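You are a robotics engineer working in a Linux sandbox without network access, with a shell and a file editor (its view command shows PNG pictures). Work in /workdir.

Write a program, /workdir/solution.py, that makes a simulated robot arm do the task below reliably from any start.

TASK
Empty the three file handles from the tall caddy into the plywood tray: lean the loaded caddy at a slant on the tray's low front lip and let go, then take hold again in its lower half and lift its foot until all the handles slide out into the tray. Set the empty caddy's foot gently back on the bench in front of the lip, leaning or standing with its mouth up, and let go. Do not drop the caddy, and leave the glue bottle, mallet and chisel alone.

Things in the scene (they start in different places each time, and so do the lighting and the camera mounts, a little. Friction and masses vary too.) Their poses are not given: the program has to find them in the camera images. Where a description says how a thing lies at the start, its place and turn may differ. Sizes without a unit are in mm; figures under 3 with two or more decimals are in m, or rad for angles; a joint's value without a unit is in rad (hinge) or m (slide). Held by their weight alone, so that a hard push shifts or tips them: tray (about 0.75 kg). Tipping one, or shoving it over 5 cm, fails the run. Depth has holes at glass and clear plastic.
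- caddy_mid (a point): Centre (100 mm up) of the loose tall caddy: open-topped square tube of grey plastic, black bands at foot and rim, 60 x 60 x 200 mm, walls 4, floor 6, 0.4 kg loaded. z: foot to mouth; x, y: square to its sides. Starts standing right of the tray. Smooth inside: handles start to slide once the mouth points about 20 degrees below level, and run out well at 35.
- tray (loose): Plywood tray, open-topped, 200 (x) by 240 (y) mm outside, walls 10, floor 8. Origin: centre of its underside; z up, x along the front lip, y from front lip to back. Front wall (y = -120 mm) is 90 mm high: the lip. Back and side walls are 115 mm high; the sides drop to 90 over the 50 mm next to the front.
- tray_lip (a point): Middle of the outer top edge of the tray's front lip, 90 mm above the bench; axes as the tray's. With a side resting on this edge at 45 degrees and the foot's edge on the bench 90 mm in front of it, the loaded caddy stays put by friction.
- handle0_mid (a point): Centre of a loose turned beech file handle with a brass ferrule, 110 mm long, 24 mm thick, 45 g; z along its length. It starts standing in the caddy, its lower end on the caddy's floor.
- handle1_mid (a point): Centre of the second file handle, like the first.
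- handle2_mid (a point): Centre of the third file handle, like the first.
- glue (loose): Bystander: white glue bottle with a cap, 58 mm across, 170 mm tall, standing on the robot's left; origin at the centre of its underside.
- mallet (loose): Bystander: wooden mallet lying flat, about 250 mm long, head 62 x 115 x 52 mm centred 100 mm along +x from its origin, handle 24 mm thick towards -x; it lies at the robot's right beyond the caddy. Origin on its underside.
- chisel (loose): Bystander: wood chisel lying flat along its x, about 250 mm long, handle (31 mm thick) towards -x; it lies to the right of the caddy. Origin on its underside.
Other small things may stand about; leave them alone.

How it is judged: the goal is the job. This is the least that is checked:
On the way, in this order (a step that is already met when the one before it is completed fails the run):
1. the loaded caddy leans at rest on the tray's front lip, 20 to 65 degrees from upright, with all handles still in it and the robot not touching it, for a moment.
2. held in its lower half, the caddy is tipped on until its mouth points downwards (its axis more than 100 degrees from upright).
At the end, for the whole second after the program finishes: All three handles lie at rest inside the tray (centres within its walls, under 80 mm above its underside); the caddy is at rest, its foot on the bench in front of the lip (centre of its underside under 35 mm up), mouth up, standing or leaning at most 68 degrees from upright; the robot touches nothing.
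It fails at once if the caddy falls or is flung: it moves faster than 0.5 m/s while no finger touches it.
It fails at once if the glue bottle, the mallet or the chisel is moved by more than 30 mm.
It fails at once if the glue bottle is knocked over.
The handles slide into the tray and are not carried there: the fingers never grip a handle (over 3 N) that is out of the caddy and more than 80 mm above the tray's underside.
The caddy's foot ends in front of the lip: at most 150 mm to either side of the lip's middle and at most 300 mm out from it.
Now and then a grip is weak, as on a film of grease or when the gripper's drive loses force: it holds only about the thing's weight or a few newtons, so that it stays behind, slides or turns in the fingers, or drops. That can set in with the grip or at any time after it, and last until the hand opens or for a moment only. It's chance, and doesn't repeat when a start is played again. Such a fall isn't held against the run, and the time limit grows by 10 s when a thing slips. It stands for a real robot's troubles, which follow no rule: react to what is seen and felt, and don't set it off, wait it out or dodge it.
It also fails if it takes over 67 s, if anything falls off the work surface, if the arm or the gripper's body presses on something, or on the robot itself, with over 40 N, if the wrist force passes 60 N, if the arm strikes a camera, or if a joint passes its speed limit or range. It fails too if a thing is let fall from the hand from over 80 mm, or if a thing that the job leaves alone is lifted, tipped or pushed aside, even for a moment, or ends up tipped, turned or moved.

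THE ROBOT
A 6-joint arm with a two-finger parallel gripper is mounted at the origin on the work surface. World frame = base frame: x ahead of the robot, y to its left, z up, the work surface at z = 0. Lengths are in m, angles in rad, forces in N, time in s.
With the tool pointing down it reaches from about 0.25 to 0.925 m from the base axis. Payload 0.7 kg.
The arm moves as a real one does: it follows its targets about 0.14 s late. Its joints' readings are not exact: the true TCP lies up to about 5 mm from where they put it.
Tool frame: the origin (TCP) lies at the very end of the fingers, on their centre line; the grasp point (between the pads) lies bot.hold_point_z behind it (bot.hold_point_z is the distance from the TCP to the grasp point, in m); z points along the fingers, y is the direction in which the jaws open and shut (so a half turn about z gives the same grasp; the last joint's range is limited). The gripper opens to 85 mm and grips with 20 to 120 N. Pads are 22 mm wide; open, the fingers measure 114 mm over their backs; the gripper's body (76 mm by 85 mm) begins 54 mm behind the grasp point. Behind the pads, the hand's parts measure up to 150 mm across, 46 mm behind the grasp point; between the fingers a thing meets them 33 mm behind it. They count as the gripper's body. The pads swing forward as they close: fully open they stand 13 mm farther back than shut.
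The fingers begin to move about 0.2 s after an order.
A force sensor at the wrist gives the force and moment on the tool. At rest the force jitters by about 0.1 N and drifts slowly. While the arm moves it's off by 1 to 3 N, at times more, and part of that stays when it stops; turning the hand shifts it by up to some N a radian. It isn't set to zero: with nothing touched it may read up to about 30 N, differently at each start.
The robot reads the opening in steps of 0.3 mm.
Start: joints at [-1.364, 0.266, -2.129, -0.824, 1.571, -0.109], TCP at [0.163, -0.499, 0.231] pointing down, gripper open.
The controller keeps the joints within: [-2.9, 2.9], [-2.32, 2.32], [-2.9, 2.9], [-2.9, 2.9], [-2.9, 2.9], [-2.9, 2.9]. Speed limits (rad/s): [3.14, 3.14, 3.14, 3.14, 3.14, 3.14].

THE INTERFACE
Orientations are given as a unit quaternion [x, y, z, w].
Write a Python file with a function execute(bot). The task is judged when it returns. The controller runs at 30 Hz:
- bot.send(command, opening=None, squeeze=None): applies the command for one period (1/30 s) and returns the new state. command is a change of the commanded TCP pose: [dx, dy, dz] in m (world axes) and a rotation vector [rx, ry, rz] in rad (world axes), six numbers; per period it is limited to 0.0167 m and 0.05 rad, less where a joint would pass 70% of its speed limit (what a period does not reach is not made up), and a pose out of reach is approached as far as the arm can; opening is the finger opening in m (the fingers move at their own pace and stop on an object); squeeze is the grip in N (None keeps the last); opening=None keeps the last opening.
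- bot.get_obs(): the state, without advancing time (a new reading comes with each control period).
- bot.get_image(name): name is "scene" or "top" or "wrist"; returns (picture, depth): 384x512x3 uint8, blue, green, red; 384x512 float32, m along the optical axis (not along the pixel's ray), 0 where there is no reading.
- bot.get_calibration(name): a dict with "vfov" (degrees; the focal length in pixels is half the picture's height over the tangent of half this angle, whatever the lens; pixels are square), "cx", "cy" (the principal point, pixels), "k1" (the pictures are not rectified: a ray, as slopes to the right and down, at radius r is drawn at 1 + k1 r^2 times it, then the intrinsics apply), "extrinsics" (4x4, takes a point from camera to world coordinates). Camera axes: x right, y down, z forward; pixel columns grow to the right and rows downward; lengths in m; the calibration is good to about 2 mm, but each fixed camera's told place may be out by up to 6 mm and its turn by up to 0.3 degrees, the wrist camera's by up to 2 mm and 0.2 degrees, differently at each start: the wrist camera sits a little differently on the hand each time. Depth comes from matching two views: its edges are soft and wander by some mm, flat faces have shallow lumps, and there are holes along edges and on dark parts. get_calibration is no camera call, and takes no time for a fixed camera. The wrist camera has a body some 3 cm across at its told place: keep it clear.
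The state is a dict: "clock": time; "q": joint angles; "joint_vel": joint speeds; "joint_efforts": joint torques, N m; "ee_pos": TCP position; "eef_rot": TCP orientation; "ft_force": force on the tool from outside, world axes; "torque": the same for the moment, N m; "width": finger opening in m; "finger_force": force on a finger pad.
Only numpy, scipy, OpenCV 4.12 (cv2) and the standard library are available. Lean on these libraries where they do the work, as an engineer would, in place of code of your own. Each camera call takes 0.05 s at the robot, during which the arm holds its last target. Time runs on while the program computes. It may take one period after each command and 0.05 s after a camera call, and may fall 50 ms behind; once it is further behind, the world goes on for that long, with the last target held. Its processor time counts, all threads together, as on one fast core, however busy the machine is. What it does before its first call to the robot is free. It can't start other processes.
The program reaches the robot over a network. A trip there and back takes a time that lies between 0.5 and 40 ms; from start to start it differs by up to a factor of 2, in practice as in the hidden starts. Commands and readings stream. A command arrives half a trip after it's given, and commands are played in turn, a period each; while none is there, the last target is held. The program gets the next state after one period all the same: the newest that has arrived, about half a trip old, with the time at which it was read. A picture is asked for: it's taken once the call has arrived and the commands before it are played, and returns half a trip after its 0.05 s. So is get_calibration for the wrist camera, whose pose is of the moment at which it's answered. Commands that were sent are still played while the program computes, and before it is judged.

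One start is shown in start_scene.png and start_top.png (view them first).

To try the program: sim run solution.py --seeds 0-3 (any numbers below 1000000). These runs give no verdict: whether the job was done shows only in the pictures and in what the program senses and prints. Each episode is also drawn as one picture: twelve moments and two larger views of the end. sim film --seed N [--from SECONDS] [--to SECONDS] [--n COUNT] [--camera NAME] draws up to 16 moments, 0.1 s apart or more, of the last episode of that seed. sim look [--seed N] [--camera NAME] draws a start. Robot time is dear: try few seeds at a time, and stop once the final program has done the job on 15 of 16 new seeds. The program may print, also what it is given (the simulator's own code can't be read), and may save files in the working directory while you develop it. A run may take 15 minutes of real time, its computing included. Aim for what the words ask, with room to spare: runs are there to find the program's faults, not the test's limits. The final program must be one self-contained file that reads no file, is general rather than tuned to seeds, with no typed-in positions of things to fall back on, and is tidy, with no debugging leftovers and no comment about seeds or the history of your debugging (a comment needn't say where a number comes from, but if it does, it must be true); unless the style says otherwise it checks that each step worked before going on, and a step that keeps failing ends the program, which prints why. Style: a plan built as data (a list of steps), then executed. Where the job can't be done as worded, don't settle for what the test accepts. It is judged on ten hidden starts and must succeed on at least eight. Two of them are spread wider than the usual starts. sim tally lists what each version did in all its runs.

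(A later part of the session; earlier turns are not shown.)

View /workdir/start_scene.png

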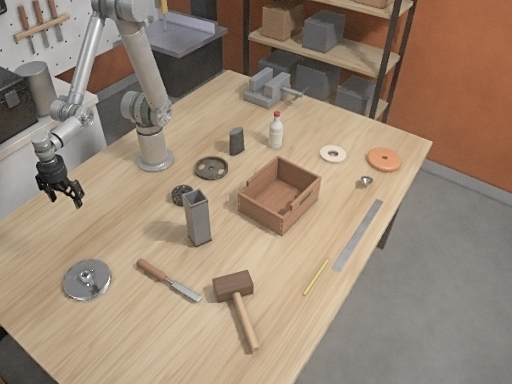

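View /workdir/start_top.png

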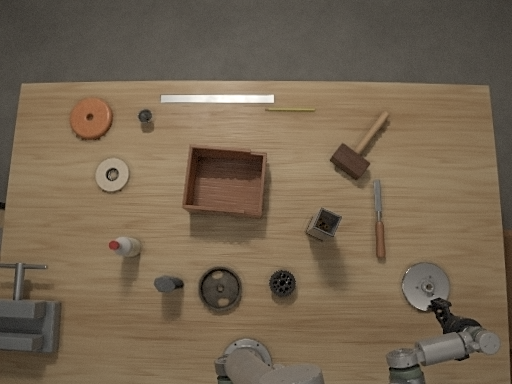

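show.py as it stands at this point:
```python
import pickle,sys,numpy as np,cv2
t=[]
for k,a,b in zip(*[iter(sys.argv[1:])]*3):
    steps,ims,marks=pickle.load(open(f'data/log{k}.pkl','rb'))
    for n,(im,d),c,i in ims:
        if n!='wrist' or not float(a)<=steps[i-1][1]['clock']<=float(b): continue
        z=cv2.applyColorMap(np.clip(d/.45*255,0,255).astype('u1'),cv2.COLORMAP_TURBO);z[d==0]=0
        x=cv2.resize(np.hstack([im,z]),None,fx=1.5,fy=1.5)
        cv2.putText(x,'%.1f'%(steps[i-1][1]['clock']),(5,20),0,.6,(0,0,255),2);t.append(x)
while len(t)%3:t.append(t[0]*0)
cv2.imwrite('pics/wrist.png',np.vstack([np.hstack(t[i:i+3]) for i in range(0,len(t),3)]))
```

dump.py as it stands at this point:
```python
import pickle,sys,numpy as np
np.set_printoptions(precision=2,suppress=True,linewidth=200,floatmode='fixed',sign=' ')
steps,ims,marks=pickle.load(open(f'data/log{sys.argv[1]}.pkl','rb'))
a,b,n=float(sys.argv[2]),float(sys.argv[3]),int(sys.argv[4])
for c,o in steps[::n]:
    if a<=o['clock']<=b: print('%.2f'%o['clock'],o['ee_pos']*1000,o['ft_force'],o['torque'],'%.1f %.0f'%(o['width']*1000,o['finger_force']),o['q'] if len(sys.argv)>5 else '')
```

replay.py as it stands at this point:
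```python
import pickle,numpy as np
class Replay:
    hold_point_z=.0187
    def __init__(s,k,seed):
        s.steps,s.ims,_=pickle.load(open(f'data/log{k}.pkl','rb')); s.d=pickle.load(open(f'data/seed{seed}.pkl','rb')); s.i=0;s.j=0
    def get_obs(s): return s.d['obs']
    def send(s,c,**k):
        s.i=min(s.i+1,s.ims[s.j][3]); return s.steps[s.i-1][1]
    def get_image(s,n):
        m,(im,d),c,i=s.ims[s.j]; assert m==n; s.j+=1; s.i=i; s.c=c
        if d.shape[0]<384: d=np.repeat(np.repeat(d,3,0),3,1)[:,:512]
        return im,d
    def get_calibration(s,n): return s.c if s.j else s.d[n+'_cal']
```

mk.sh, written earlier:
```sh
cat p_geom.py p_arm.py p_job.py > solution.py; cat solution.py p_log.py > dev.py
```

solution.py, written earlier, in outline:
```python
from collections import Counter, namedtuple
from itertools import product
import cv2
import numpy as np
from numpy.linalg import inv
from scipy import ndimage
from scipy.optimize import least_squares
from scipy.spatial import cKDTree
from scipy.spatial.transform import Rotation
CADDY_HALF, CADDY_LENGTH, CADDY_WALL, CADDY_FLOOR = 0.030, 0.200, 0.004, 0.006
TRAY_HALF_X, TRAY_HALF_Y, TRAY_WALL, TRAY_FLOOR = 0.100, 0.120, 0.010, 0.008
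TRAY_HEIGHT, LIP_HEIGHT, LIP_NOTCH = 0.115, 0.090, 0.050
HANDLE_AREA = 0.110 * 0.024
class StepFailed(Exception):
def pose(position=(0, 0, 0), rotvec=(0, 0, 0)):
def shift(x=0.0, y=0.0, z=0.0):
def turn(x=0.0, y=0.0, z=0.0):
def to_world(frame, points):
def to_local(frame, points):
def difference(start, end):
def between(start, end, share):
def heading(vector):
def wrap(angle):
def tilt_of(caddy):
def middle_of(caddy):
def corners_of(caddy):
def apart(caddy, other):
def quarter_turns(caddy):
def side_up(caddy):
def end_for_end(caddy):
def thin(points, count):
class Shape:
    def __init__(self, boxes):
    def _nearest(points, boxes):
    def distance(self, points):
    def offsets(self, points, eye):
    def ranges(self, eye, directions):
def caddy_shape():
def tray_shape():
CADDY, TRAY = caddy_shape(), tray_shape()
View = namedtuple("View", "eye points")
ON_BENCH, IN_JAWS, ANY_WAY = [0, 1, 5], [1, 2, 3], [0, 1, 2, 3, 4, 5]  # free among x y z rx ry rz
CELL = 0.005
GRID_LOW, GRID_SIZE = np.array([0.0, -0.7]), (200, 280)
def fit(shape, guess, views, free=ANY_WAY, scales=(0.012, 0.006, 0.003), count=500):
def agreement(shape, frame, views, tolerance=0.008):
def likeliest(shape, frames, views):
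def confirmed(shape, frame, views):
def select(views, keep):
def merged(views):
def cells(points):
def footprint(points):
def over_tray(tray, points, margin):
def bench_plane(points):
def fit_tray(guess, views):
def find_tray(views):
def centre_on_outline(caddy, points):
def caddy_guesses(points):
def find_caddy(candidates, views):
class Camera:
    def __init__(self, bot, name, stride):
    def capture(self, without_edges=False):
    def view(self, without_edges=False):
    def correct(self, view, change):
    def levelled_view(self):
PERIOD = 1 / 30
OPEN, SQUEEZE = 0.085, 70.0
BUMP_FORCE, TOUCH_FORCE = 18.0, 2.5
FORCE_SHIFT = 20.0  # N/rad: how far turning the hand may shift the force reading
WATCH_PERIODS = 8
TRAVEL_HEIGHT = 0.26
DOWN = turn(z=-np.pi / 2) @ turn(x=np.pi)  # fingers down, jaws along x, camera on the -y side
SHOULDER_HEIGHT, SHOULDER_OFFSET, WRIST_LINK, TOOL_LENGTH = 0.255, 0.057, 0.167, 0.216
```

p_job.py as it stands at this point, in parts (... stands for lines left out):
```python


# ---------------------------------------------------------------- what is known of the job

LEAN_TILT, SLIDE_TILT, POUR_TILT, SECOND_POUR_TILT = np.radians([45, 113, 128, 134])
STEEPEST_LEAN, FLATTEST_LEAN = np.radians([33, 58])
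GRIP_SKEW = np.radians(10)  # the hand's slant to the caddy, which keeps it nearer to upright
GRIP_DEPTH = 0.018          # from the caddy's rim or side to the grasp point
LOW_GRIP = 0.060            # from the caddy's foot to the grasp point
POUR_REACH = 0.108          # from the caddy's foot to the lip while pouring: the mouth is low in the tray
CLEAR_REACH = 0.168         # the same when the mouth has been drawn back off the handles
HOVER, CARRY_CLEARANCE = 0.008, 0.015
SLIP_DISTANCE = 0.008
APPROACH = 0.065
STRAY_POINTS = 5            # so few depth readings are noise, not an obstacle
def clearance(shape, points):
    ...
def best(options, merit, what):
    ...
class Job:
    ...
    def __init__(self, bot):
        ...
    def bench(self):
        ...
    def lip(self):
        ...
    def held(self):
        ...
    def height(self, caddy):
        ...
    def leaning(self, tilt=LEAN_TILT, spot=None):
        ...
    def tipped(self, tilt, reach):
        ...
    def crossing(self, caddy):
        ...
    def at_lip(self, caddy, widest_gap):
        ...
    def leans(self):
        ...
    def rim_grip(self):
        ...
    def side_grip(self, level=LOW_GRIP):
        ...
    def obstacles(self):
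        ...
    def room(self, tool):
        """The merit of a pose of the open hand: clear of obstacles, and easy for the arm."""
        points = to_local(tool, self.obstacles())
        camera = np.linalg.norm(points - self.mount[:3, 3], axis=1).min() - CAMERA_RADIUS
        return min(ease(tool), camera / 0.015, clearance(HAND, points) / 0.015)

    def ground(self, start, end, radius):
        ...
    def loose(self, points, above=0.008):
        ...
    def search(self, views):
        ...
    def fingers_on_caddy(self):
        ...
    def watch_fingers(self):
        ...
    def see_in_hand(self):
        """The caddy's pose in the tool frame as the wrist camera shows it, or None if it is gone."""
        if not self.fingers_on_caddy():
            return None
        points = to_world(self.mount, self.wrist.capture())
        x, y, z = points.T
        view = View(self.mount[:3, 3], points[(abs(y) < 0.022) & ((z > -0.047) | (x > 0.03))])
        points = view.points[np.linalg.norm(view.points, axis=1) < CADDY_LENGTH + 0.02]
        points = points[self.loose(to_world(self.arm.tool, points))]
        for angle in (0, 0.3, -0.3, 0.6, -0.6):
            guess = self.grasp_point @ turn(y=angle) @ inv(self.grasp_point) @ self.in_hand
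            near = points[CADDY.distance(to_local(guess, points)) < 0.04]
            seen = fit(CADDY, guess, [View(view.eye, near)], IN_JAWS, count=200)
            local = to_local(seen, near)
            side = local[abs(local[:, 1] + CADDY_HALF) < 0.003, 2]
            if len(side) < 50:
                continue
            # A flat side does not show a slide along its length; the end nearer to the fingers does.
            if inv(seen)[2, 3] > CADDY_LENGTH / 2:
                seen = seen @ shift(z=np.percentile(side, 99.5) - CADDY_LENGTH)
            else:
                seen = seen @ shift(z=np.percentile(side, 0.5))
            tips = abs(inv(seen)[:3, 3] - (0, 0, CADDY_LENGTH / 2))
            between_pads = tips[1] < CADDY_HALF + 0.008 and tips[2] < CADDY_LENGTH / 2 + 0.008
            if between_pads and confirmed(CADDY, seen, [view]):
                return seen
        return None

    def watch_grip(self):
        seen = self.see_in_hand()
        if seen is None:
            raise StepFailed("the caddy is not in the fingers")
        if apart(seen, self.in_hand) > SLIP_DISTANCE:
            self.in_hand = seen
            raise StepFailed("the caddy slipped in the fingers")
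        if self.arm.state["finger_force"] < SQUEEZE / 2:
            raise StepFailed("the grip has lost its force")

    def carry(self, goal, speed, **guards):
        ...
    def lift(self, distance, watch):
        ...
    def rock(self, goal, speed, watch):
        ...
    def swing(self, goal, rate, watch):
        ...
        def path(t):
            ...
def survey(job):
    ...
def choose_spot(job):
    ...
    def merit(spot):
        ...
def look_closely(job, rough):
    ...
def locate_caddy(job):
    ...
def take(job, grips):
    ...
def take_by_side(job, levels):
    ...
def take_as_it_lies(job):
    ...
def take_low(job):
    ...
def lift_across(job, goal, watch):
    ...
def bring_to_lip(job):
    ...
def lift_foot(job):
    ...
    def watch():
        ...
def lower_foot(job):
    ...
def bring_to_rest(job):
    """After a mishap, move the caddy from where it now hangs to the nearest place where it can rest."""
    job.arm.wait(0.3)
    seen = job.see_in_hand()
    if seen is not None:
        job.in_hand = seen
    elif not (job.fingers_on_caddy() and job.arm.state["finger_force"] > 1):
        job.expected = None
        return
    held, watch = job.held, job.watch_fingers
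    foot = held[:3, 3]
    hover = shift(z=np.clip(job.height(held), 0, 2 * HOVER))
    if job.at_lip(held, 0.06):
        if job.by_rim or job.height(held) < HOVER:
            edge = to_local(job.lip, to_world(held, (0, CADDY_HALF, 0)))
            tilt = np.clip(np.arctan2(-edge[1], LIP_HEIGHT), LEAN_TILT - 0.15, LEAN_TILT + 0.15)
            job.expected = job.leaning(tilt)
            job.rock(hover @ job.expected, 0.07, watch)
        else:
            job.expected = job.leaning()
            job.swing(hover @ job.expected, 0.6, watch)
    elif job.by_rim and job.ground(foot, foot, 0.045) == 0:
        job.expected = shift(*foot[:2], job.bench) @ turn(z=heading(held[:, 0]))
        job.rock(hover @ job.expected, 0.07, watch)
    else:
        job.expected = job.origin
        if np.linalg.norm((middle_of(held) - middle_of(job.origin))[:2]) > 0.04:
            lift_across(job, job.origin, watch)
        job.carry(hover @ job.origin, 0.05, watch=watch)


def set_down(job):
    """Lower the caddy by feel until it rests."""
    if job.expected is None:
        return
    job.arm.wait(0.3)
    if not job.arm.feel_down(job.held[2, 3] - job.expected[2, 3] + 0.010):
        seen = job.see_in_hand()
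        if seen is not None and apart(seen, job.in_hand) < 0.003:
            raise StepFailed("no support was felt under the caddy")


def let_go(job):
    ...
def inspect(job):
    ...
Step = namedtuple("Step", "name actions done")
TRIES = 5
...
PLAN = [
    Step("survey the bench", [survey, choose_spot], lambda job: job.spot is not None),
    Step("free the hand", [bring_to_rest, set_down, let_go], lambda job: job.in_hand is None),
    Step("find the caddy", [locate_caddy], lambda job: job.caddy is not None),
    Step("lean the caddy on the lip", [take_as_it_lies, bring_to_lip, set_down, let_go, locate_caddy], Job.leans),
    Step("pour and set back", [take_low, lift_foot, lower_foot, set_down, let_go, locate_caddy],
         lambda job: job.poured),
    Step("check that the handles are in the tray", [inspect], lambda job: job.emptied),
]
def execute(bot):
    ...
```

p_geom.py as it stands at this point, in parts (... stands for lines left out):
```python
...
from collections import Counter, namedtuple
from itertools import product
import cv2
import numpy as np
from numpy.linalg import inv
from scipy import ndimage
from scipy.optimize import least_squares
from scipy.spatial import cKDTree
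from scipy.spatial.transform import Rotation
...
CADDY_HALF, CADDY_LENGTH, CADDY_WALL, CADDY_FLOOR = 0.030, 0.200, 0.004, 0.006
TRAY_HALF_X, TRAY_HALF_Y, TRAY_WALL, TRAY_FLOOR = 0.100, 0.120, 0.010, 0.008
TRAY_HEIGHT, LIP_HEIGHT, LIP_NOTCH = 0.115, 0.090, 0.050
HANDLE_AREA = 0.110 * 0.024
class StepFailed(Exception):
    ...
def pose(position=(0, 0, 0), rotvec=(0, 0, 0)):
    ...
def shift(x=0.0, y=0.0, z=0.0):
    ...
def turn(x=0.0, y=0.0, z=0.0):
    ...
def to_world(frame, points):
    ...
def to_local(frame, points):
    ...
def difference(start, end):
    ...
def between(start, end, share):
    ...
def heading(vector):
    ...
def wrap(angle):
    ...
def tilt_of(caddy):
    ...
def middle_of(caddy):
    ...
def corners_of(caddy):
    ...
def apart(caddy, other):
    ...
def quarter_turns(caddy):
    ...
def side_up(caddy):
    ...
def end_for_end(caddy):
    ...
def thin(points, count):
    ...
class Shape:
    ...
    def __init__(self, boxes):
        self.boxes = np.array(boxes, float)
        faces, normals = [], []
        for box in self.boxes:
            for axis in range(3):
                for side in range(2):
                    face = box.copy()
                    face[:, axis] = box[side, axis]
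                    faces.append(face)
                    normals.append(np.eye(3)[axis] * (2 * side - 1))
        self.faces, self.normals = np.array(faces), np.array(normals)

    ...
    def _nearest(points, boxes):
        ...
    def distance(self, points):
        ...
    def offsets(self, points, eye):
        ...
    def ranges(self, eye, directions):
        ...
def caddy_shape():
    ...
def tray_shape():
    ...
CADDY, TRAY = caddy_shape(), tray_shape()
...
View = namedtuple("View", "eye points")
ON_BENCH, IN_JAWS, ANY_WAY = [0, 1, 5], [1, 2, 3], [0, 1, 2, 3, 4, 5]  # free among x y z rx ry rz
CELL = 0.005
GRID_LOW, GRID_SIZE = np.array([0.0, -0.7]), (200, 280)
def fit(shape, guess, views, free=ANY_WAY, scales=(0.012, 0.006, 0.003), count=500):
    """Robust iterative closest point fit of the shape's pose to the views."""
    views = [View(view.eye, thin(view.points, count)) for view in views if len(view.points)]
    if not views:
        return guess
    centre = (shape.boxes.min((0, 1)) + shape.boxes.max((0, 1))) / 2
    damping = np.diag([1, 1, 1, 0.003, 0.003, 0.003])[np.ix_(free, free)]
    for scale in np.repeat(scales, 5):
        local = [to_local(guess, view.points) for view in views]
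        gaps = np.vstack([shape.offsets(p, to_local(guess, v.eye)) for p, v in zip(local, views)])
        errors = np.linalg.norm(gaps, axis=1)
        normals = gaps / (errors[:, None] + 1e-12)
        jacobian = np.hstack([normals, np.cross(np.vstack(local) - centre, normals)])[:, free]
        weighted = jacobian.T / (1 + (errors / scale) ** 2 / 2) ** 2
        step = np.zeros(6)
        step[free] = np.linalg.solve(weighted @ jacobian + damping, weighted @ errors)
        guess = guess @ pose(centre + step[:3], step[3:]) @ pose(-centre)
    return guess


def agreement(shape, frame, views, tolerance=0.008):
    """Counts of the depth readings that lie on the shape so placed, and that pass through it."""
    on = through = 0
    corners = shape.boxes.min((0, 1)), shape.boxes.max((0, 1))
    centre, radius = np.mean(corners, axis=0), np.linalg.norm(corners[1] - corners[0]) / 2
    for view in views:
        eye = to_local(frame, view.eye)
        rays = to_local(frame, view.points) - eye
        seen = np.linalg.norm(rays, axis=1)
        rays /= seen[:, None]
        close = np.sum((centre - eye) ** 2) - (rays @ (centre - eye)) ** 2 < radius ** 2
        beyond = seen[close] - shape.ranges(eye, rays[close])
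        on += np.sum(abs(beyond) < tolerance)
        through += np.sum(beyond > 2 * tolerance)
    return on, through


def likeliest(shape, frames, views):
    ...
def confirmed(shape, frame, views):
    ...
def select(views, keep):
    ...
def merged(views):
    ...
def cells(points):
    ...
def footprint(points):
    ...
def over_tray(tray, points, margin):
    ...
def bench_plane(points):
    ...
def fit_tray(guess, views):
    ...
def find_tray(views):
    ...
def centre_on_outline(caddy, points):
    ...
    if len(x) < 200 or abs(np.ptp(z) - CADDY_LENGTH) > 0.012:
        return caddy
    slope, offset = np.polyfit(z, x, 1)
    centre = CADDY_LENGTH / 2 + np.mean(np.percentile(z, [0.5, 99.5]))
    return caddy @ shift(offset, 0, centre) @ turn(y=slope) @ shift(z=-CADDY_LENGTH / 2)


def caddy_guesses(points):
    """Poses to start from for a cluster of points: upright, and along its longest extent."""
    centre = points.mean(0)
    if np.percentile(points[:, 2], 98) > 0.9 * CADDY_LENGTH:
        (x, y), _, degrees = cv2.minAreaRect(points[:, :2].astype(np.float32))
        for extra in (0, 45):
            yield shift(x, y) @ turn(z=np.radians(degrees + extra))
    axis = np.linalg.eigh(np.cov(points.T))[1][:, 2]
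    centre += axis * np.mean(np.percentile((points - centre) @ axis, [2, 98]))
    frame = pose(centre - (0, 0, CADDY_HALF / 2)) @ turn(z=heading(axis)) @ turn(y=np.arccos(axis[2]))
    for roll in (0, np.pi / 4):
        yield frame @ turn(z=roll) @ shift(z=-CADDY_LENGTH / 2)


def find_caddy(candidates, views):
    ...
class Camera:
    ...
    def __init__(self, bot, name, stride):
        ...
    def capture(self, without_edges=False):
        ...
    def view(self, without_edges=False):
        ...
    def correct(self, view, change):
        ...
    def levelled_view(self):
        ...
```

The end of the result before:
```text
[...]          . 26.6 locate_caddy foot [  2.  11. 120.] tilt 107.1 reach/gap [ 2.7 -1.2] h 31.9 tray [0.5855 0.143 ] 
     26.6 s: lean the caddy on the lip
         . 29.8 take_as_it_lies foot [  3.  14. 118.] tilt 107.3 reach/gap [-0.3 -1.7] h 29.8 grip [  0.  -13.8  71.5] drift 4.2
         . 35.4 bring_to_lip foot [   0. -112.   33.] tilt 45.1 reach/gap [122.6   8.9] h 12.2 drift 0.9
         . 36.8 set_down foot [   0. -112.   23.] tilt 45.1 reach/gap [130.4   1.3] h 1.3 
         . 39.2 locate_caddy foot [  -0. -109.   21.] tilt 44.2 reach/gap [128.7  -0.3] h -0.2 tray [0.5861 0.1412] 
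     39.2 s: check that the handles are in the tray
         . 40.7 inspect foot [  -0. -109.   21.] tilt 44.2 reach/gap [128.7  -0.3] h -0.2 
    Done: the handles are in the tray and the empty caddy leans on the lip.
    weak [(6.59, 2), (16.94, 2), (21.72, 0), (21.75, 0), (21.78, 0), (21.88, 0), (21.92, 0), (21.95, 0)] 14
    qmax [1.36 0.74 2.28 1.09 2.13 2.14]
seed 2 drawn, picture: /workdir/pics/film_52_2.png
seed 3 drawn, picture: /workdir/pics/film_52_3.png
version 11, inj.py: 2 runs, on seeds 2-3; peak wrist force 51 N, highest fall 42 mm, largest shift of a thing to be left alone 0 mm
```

```bash
cd /workdir; python3 show.py 3296172 20.2 30; sim film --seed 2 --from 20.4 --to 30 --n 12; python3 dump.py 3296172 20.4 21.4 2
```

View /workdir/pics/wrist.png

View /workdir/pics/part_3_2.png

```text
picture: /workdir/pics/part_3_2.png
20.43 [572.87  -9.60 149.40] [ -1.11  -3.79 -16.31] [ 0.67 -0.37  0.04] 59.1 76 
20.56 [574.46  -6.19 151.91] [ -1.04  -3.35 -11.79] [ 0.27 -0.26  0.05] 60.4 0 
20.62 [575.08  -4.89 152.60] [  0.90  -0.74 -22.77] [ 1.97 -0.97  0.24] 59.1 23 
20.69 [574.77  -4.00 152.37] [ -0.18  -2.39 -16.64] [ 0.87 -0.42  0.06] 56.9 75 
20.76 [575.12  -3.14 152.97] [ -1.05  -2.85 -13.98] [ 0.58 -0.23  0.01] 56.9 75 
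20.89 [575.90  -0.84 153.96] [ -1.26  -3.25 -13.87] [ 0.56 -0.22 -0.01] 56.9 75 
20.96 [576.44  -0.14 154.04] [ -1.09  -3.03 -13.19] [ 0.54 -0.20 -0.01] 56.9 75 
21.02 [ 576.87    0.01  153.91] [ -1.45  -2.38 -11.99] [ 0.44 -0.09 -0.05] 56.9 75 
21.09 [577.17  -0.07 153.77] [ -1.78  -2.49 -11.23] [ 0.34 -0.02 -0.08] 56.9 75 
21.16 [577.39  -0.17 153.64] [ -2.08  -2.65 -10.41] [ 0.26  0.06 -0.09] 56.9 75 
21.29 [577.69  -0.26 153.48] [-2.25 -2.73 -8.70] [ 0.07  0.13 -0.11] 56.9 76 
21.36 [577.73  -0.26 153.45] [-2.11 -2.79 -8.69] [ 0.06  0.07 -0.08] 56.9 76
```

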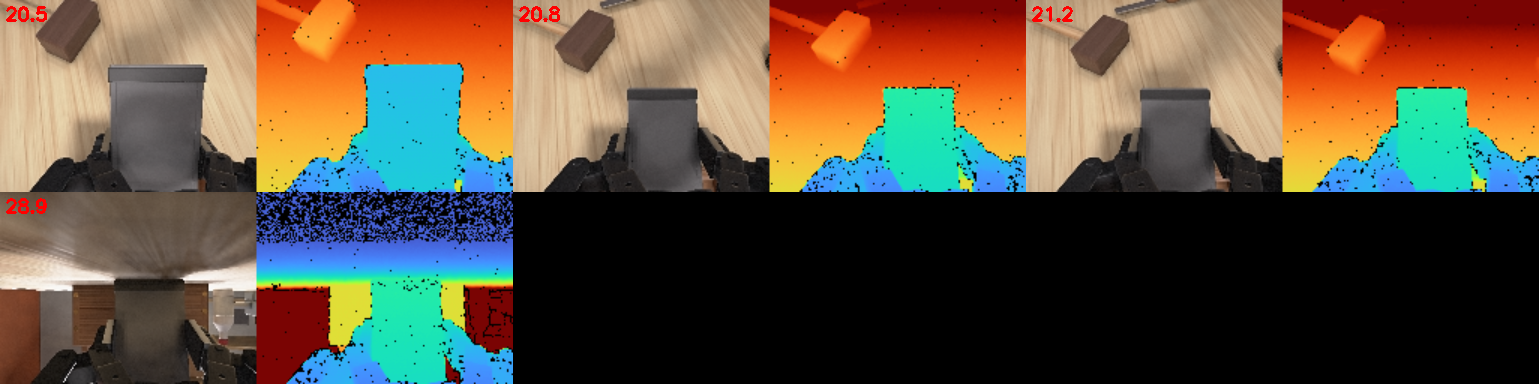

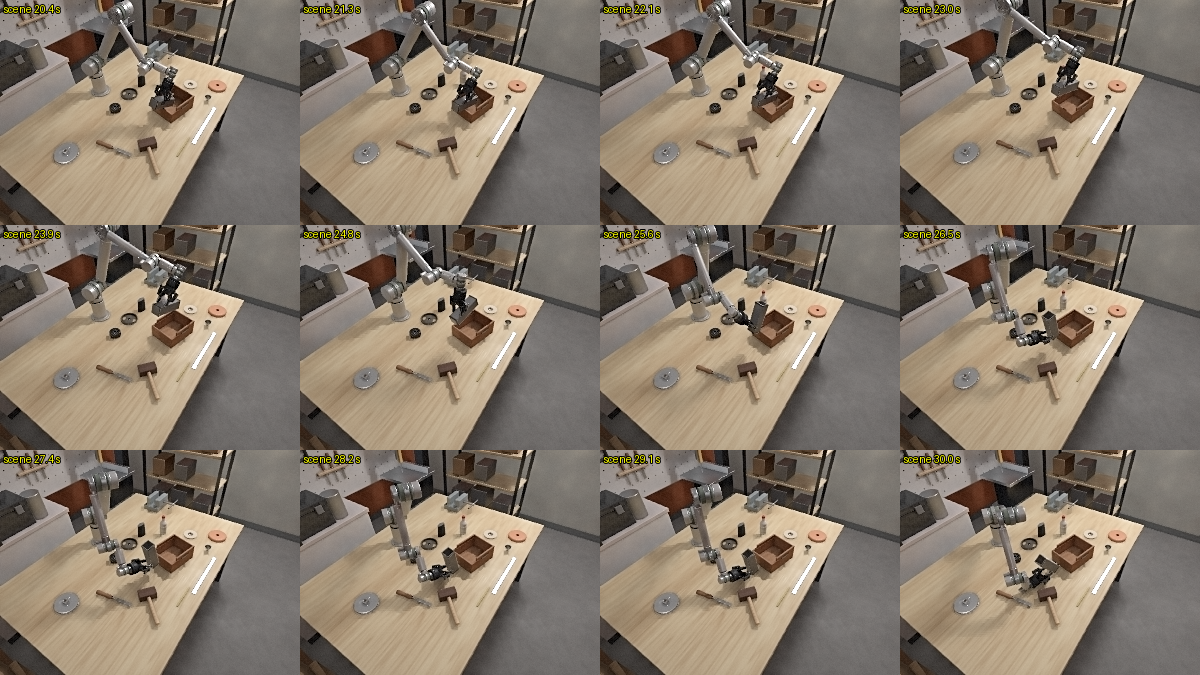

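```bash
cd /workdir; python3 - <<'E'
s=open('p_job.py').read()
def rep(a,b):
    global s
    assert a in s,a
    s=s.replace(a,b)
a=s.index("        for angle in (0, 0.3, -0.3, 0.6, -0.6):\n            guess = self.grasp");b=s.index("    def watch_grip")
s=s[:a]+'''        points = points[CADDY.distance(to_local(self.in_hand, points)) < 0.07]
        found, best_share = None, 0.65
        for angle, sag in product((0, 0.35, -0.35), (0, 0.025)):
            guess = shift(z=sag) @ self.grasp_point @ turn(y=angle) @ inv(self.grasp_point) @ self.in_hand
            seen = fit_in_jaws(guess, View(view.eye, points))
            if seen is None or self.height(self.arm.tool @ seen) < -0.015 or not confirmed(CADDY, seen, [view]):
                continue
            share = np.mean(CADDY.distance(to_local(seen, points)) < 0.003)
            if share > best_share:
                found, best_share = seen, share
            if share > 0.85:
                break
        return found

'''+s[b:]
rep('''        return min(ease(tool), camera / 0.015, clearance(HAND, points) / 0.015)''','''        lowest = min(to_world(tool, HAND.corners)[:, 2].min(), (tool @ self.mount)[2, 3] - CAMERA_RADIUS)
        return min(ease(tool), min(camera, clearance(HAND, points), lowest - self.bench) / 0.015)''')
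a=s.index("    if job.at_lip(held, 0.06):");b=s.index("def set_down")
s=s[:a]+'''
    def choose(*rests):
        job.expected = best(rests, lambda rest: job.room(rest @ inv(job.in_hand)), "put the caddy down")
        return hover @ job.expected

    if job.at_lip(held, 0.06):
        if job.by_rim or job.height(held) < HOVER:
            edge = to_local(job.lip, to_world(held, (0, CADDY_HALF, 0)))
            tilt = np.clip(np.arctan2(-edge[1], LIP_HEIGHT), LEAN_TILT - LEAN_PLAY, LEAN_TILT + LEAN_PLAY)
            job.rock(choose(job.leaning(tilt)), 0.07, watch)
        else:
            job.swing(choose(job.leaning(), job.leaning(LEAN_TILT + LEAN_PLAY)), 0.6, watch)
    elif job.by_rim and job.ground(foot, foot, 0.045) == 0:
        job.rock(choose(shift(*foot[:2], job.bench) @ turn(z=heading(held[:, 0]))), 0.07, watch)
    else:
        goal = choose(job.origin)
        if np.linalg.norm((middle_of(held) - middle_of(goal))[:2]) > 0.04:
            lift_across(job, goal, watch)
        job.carry(goal, 0.05, watch=watch)


'''+s[b:]
rep("STEEPEST_LEAN, FLATTEST_LEAN = np.radians([33, 58])","STEEPEST_LEAN, FLATTEST_LEAN, LEAN_PLAY = np.radians([33, 58, 9])")
open('p_job.py','w').write(s)
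s=open('p_geom.py').read()
rep('def caddy_guesses','''def fit_in_jaws(guess, view):
    """The caddy's pose from a view in the tool frame, or None if that does not put it between the pads."""
    caddy = fit(CADDY, guess, [view], IN_JAWS, count=200)
    local = to_local(caddy, view.points)
    side = local[abs(local[:, 1] + CADDY_HALF) < 0.003, 2]
    if len(side) < 50:
        return None
    # A flat side does not show a slide along its length; the end nearer to the fingers does.
    if inv(caddy)[2, 3] > CADDY_LENGTH / 2:
        caddy = caddy @ shift(z=np.percentile(side, 99.5) - CADDY_LENGTH)
    else:
        caddy = caddy @ shift(z=np.percentile(side, 0.5))
    _, across, along = abs(inv(caddy)[:3, 3] - (0, 0, CADDY_LENGTH / 2))
    return caddy if max(across - CADDY_HALF, along - CADDY_LENGTH / 2) < 0.008 else None


def caddy_guesses''')
rep('''        faces, normals = [], []''','''        self.corners = np.array([corner for box in self.boxes for corner in product(*box.T)])
        faces, normals = [], []''')
rep("centre = (shape.boxes.min((0, 1)) + shape.boxes.max((0, 1))) / 2","centre = shape.centre")
rep('''    corners = shape.boxes.min((0, 1)), shape.boxes.max((0, 1))
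    centre, radius = np.mean(corners, axis=0), np.linalg.norm(corners[1] - corners[0]) / 2
''','''    centre, radius = shape.centre, np.linalg.norm(np.ptp(shape.corners, axis=0)) / 2
''')
rep('''        faces, normals = [], []''','''        self.centre = (self.corners.min(0) + self.corners.max(0)) / 2
        faces, normals = [], []''')
open('p_geom.py','w').write(s)
E
sh mk.sh; cat > t6.py <<'E'
from solution import *
from replay import *
import time
np.set_printoptions(precision=0,suppress=True,linewidth=200)
for s,k in enumerate([0,3181878,3296172,3426470,3192439,3281411,3553077,3149841,3501407,3285538,3549946,3251495]):
    if not k: continue
    b=Replay(k,s);j=Job(b);survey(j);choose_spot(j);new=True;n=0;out=[];ts=[]
    for idx in range(b.j,len(b.ims)):
        nm,_,c,i=b.ims[idx]
        if nm!='wrist' or c: new=True; continue
        j.arm.state=b.steps[i-1][1]
        if new: j.in_hand=inv(j.rim_grip() if j.arm.tool[2,3]>.15 else j.side_grip()); new=False
        b.j=idx;t=time.process_time();r=j.see_in_hand();ts.append(time.process_time()-t);n+=1
        if r is None: out.append('%.1f None'%j.arm.state['clock'])
        elif apart(r,j.in_hand)>.005:
            out.append('%.1f d%.0f rot%.0f tcp%s'%(j.arm.state['clock'],apart(r,j.in_hand)*1e3,np.degrees(difference(j.in_hand,r)[1][1]),inv(r)[1:3,3]*1e3)); j.in_hand=r
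    print(s,j.spot,n,'%.3f'%np.median(ts),out)
E
OMP_NUM_THREADS=1 python3 t6.py
```

```text
1 0 51 0.010 ['9.4 d24 rot4 tcp[ 10. 176.]', '9.7 d14 rot4 tcp[ 12. 176.]']
2 0 30 0.009 ['20.8 d58 rot-22 tcp[-24.  38.]']
3 0 49 0.010 ['21.8 d30 rot-7 tcp[-9. 39.]', '22.1 None', '29.8 d12 rot0 tcp[ 5. 68.]']
4 0 44 0.009 ['18.6 d7 rot2 tcp[ 5. 58.]']
5 0 47 0.009 ['13.8 d9 rot0 tcp[ -3. 169.]']
6 0 54 0.009 ['9.5 None', '9.8 None']
7 0 49 0.010 []
8 0 56 0.010 ['21.6 None']
9 0 65 0.010 ['9.8 d5 rot-0 tcp[  3. 158.]', '16.7 d5 rot-0 tcp[  3. 158.]', '38.5 None']
10 0 46 0.010 []
11 0 47 0.010 ['7.0 d7 rot-0 tcp[  3. 171.]', '7.1 d6 rot0 tcp[  3. 177.]']
```

```bash
cd /workdir; echo '{"3192439":["lift",4.2,0.07,0.0603],"3296172":["lift",3.5,0.1,0.0603],"3549946":["lower",1.2,0.07,0.0603]}' > cases.json; sim run inj.py --seeds 2,4,10 | awk '/^seed|peaks/{print;p=0} /INJECT/{p=1} p'; sim tally | tail -1
```

```text
seed 2: ran (56.09 s, 0.64 s of it while the program computed)
  peaks (forces smoothed over 0.04 s; joint_speed as a share of its limit): {'wrist_N': 6.83, 'joint_speed': 0.45}
    INJECT 20.1667 ['lift', 3.5, 0.1, 0.0603]
         . 20.7 lift_foot foot [ -1. -68. 134.] tilt 100.8 reach/gap [80.  -1.2] h 67.1 drift 59.1
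     20.7 s: 'pour and set back' failed: the caddy slipped in the fingers
     20.7 s: free the hand
         . 23.2 bring_to_rest foot [   0. -110.   41.] tilt 46.3 reach/gap [117.4  10.4] h 18.8 drift 4.8
         . 25.3 set_down foot [   0. -112.   24.] tilt 45.1 reach/gap [129.5   1.7] h 2.3 
     26.3 s: find the caddy
         . 27.4 locate_caddy foot [  -1. -113.   23.] tilt 45.4 reach/gap [131.1   1.1] h 1.0 tray [0.6118 0.137 ] 
     27.4 s: check that the handles are in the tray
     29.0 s: 'check that the handles are in the tray' failed: the caddy does not look empty
     29.0 s: find the caddy
         . 30.9 locate_caddy foot [  -0. -113.   22.] tilt 45.4 reach/gap [132.    1.1] h 0.3 tray [0.6112 0.137 ] 
     30.9 s: pour and set back
         . 33.0 take_low foot [   0. -114.   23.] tilt 45.8 reach/gap [132.1   2. ] h 1.7 grip [ -0.  -11.7  60.1] drift 0.8
         . 33.2 lift_foot foot [   0. -114.   23.] tilt 45.8 reach/gap [132.1   1.8] h 1.6 drift 0.3
     33.2 s: 'pour and set back' failed: the grip has lost its force
     33.2 s: free the hand
         . 34.0 bring_to_rest foot [  -2. -114.   23.] tilt 46.1 reach/gap [132.2   1.3] h 1.6 drift 0.6
         . 34.8 set_down foot [   1. -114.   24.] tilt 46.2 reach/gap [132.1   1.4] h 2.0 
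     35.8 s: find the caddy
         . 37.2 locate_caddy foot [  -1. -114.   22.] tilt 45.7 reach/gap [132.1   1.1] h 0.7 tray [0.6118 0.1369] 
     37.2 s: pour and set back
         . 39.3 take_low foot [   0. -115.   24.] tilt 46.0 reach/gap [132.1   2.1] h 1.9 grip [  0.  -11.9  60.1] drift 0.5
         . 46.0 lift_foot foot [   0. -105.  226.] tilt 128.1 reach/gap [170.6   6.3] h 79.3 drift 1.4
         . 49.4 lower_foot foot [   0. -113.   33.] tilt 46.1 reach/gap [125.    7.2] h 11.0 drift 1.7
         . 50.6 set_down foot [   1. -112.   24.] tilt 45.0 reach/gap [129.5   2. ] h 2.3 
         . 53.1 locate_caddy foot [   1. -112.   23.] tilt 45.1 reach/gap [130.2   1.1] h 1.3 tray [0.6118 0.1376] 
     53.1 s: check that the handles are in the tray
         . 54.6 inspect foot [   1. -112.   23.] tilt 45.1 reach/gap [130.2   1.1] h 1.3 
    Done: the handles are in the tray and the empty caddy leans on the lip.
    weak [(6.46, 0), (7.13, 43), (16.44, 0), (20.47, 0), (20.5, 0), (20.53, 23), (32.83, 1), (33.13, 28)] 56
    qmax [1.36 0.76 2.29 1.26 2.18 2.4 ]
seed 4: ran (33.35 s, 0.62 s of it while the program computed)
  peaks (forces smoothed over 0.04 s; joint_speed as a share of its limit): {'wrist_N': 7.34, 'joint_speed': 0.46}
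    INJECT 22.2333 ['lift', 4.2, 0.07, 0.0603]
         . 22.6 lift_foot foot [  0. -56. 164.] tilt 121.1 reach/gap [90.2 -1.1] h 34.6 drift 30.8
     22.6 s: 'pour and set back' failed: the caddy slipped in the fingers
     22.6 s: free the hand
         . 25.7 bring_to_rest foot [   0. -111.   40.] tilt 46.1 reach/gap [118.1  11.3] h 18.7 drift 0.6
         . 28.1 set_down foot [   1. -111.   21.] tilt 45.0 reach/gap [131.1  -0.1] h -0.3 
     29.1 s: find the caddy
         . 30.4 locate_caddy foot [   1. -112.   21.] tilt 45.4 reach/gap [131.5  -0.1] h -0.2 tray [0.605  0.1847] 
     30.4 s: check that the handles are in the tray
         . 32.0 inspect foot [   1. -112.   21.] tilt 45.4 reach/gap [131.5  -0.1] h -0.2 
    Done: the handles are in the tray and the empty caddy leans on the lip.
    weak [(6.92, 0), (17.8, 3), (22.47, 9), (22.5, 0), (22.53, 0), (22.57, 38)] 6
    qmax [1.36 0.77 2.33 1.39 2.19 2.46]
seed 10: ran (33.67 s, 0.73 s of it while the program computed)
  peaks (forces smoothed over 0.04 s; joint_speed as a share of its limit): {'wrist_N': 9.41, 'joint_speed': 0.46}
    INJECT 26.575 ['lower', 1.2, 0.07, 0.0603]
         . 27.0 lower_foot foot [   2. -149.  143.] tilt 93.8 reach/gap [157.6  12.7] h 99.9 drift 1000.0
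     27.0 s: 'pour and set back' failed: the caddy is not in the fingers
     27.0 s: free the hand
         . 27.3 bring_to_rest foot [   1. -152.  124.] tilt 87.5 reach/gap [154.9  10.5] h 93.7 drift 1000.0
         . 27.3 set_down foot [   1. -152.  124.] tilt 87.5 reach/gap [154.9  10.5] h 93.7 
     29.0 s: find the caddy
         . 30.4 locate_caddy foot [   7. -159.   25.] tilt 57.7 reach/gap [172.8   0.2] h -0.3 tray [0.4813 0.2006] 
     30.4 s: check that the handles are in the tray
         . 32.3 inspect foot [   7. -159.   25.] tilt 57.7 reach/gap [172.8   0.2] h -0.3 
    Done: the handles are in the tray and the empty caddy leans on the lip.
    weak [(7.03, 4), (18.52, 9), (26.81, 1), (26.84, 0), (26.88, 0), (26.91, 0), (26.94, 0), (26.98, 0)] 8
    qmax [1.36 0.75 2.55 1.63 2.18 2.38]
seed 2 drawn, picture: /workdir/pics/film_55_2.png
seed 4 drawn, picture: /workdir/pics/film_55_4.png
seed 10 drawn, picture: /workdir/pics/film_55_10.png
The program as it stands hasn't run.
```

```bash
cd /workdir; grep -n -i "dbg\|seed" solution.py; sim run solution.py --seeds 2000-2015 | grep "^seed.*ran\|stopped\|peaks\|failed\|Done\|Giving\|Error" | sed 's/(forces.*limit)//'; python3 - <<'E'
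import cv2,glob,numpy as np
for n,r in enumerate([range(2000,2008),range(2008,2016)]):
    t=[]
    for s in r:
        im=cv2.imread(glob.glob(f'pics/film_*_{s}.png')[0])[675:]
        t.append(cv2.resize(im,None,fx=.7,fy=.7,interpolation=cv2.INTER_AREA))
    cv2.imwrite(f'pics/ends{n}.png',np.vstack([np.hstack(t[i:i+2]) for i in range(0,8,2)]))
E
sim tally | tail -3
```

View /workdir/pics/ends0.png

View /workdir/pics/ends1.png

```text
seed 2000: ran (37.79 s, 0.56 s of it while the program computed)
  peaks : {'wrist_N': 8.79, 'joint_speed': 0.39}
    Done: the handles are in the tray and the empty caddy leans on the lip.
seed 2001: ran (33.54 s, 0.58 s of it while the program computed)
  peaks : {'wrist_N': 7.96, 'joint_speed': 0.37}
    Done: the handles are in the tray and the empty caddy leans on the lip.
seed 2002: ran (33.98 s, 0.57 s of it while the program computed)
  peaks : {'wrist_N': 7.85, 'joint_speed': 0.51}
    Done: the handles are in the tray and the empty caddy leans on the lip.
seed 2003: ran (36.52 s, 0.6 s of it while the program computed)
  peaks : {'wrist_N': 8.71, 'joint_speed': 0.45}
    Done: the handles are in the tray and the empty caddy leans on the lip.
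seed 2004: ran (42.88 s, 0.51 s of it while the program computed)
  peaks : {'wrist_N': 9.37, 'joint_speed': 0.38}
     18.9 s: 'pour and set back' failed: the grip has lost its force
    Done: the handles are in the tray and the empty caddy leans on the lip.
seed 2005: ran (36.98 s, 0.53 s of it while the program computed)
  peaks : {'wrist_N': 9.17, 'joint_speed': 0.37}
    Done: the handles are in the tray and the empty caddy leans on the lip.
seed 2006: ran (33.73 s, 0.57 s of it while the program computed)
  peaks : {'wrist_N': 8.11, 'joint_speed': 0.39}
    Done: the handles are in the tray and the empty caddy leans on the lip.
seed 2007: ran (42.48 s, 0.53 s of it while the program computed)
  peaks : {'wrist_N': 9.83, 'joint_speed': 0.43}
      7.4 s: 'lean the caddy on the lip' failed: the grip has lost its force
    Done: the handles are in the tray and the empty caddy leans on the lip.
seed 2008: ran (32.82 s, 0.52 s of it while the program computed)
  peaks : {'wrist_N': 8.41, 'joint_speed': 0.38}
    Done: the handles are in the tray and the empty caddy leans on the lip.
seed 2009: ran (39.91 s, 0.53 s of it while the program computed)
  peaks : {'wrist_N': 9.56, 'joint_speed': 0.4}
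      6.8 s: 'lean the caddy on the lip' failed: the grip has lost its force
    Done: the handles are in the tray and the empty caddy leans on the lip.
seed 2010: ran (36.9 s, 0.47 s of it while the program computed)
  peaks : {'wrist_N': 7.7, 'joint_speed': 0.49}
    Done: the handles are in the tray and the empty caddy leans on the lip.
seed 2011: ran (33.12 s, 0.48 s of it while the program computed)
  peaks : {'wrist_N': 8.67, 'joint_speed': 0.4}
    Done: the handles are in the tray and the empty caddy leans on the lip.
seed 2012: ran (32.43 s, 0.54 s of it while the program computed)
  peaks : {'wrist_N': 8.84, 'joint_speed': 0.46}
    Done: the handles are in the tray and the empty caddy leans on the lip.
seed 2013: ran (52.23 s, 0.68 s of it while the program computed)
  peaks : {'wrist_N': 9.81, 'joint_speed': 0.37}
    Done: the handles are in the tray and the empty caddy leans on the lip.
seed 2014: ran (40.93 s, 0.51 s of it while the program computed)
  peaks : {'wrist_N': 9.43, 'joint_speed': 0.39}
     17.9 s: 'pour and set back' failed: the grip has lost its force
    Done: the handles are in the tray and the empty caddy leans on the lip.
seed 2015: ran (36.6 s, 0.52 s of it while the program computed)
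  peaks : {'wrist_N': 7.55, 'joint_speed': 0.37}
    Done: the handles are in the tray and the empty caddy leans on the lip.
version 11, inj.py: 2 runs, on seeds 2-3; peak wrist force 51 N, highest fall 42 mm, largest shift of a thing to be left alone 0 mm
version 12, inj.py: 3 runs, on seeds 2,4,10; peak wrist force 9 N, highest fall 96 mm, largest shift of a thing to be left alone 0 mm
version 13, solution.py as it stands: 16 runs, on seeds 2000-2015; peak wrist force 10 N, highest fall 52 mm, largest shift of a thing to be left alone 0 mm
```

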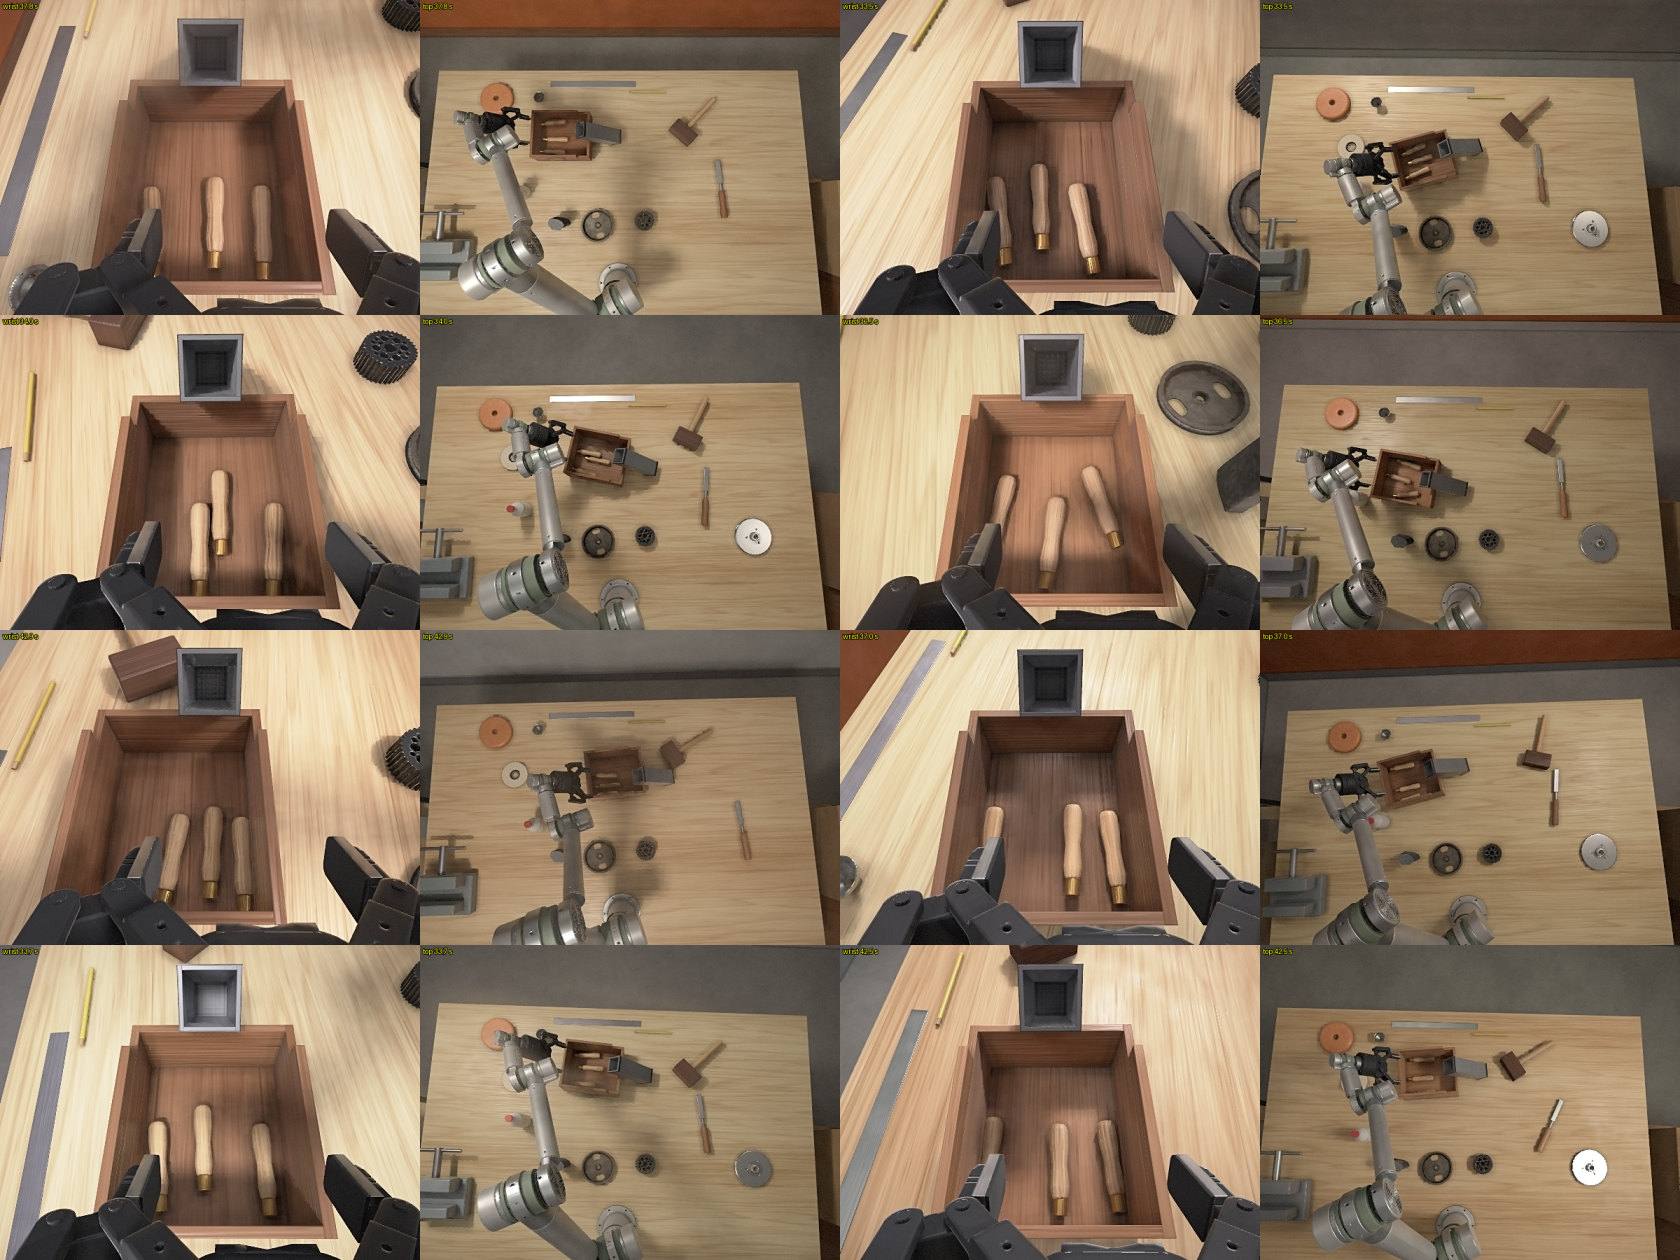

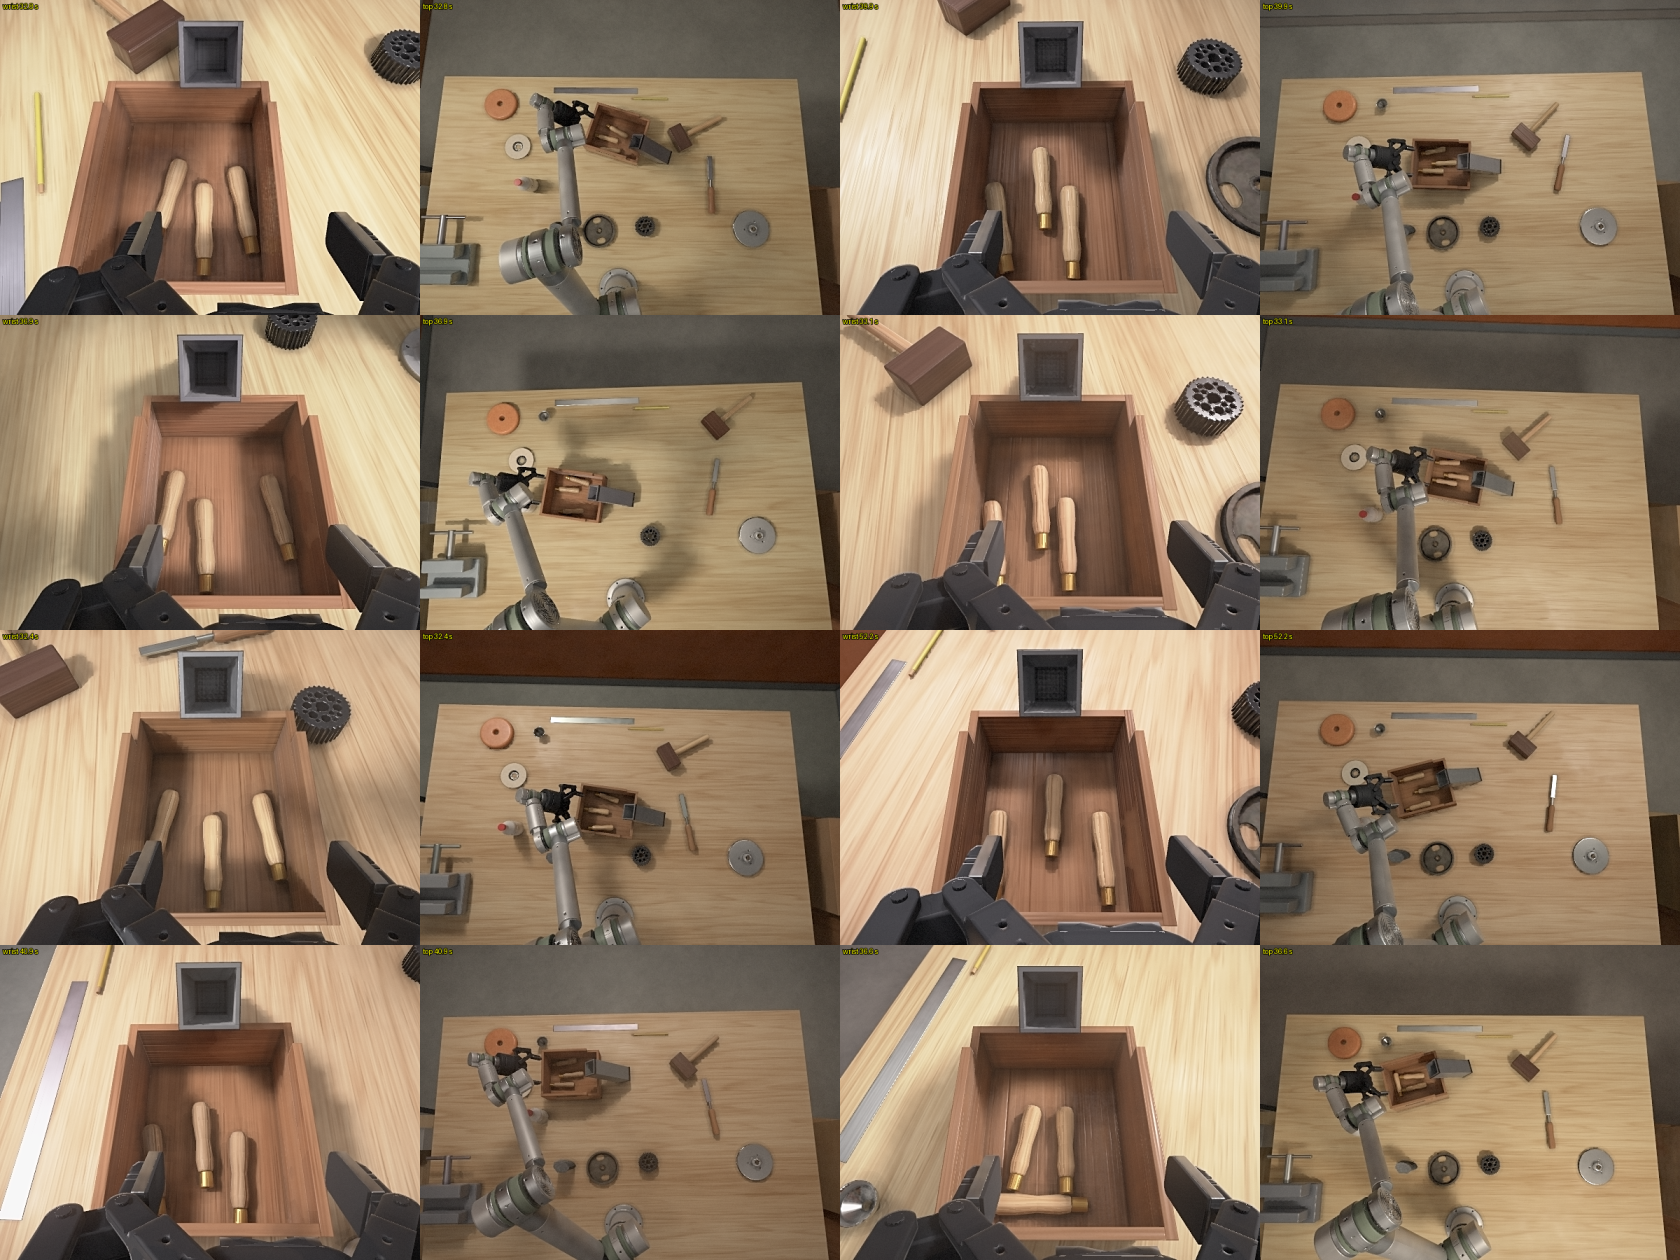

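```bash
cd /workdir; p=$(sim film --seed 2013 --from 3 --to 51 --n 16 | sed 's/picture: //'); cp $p pics/s2013.png
```

View /workdir/pics/s2013.png

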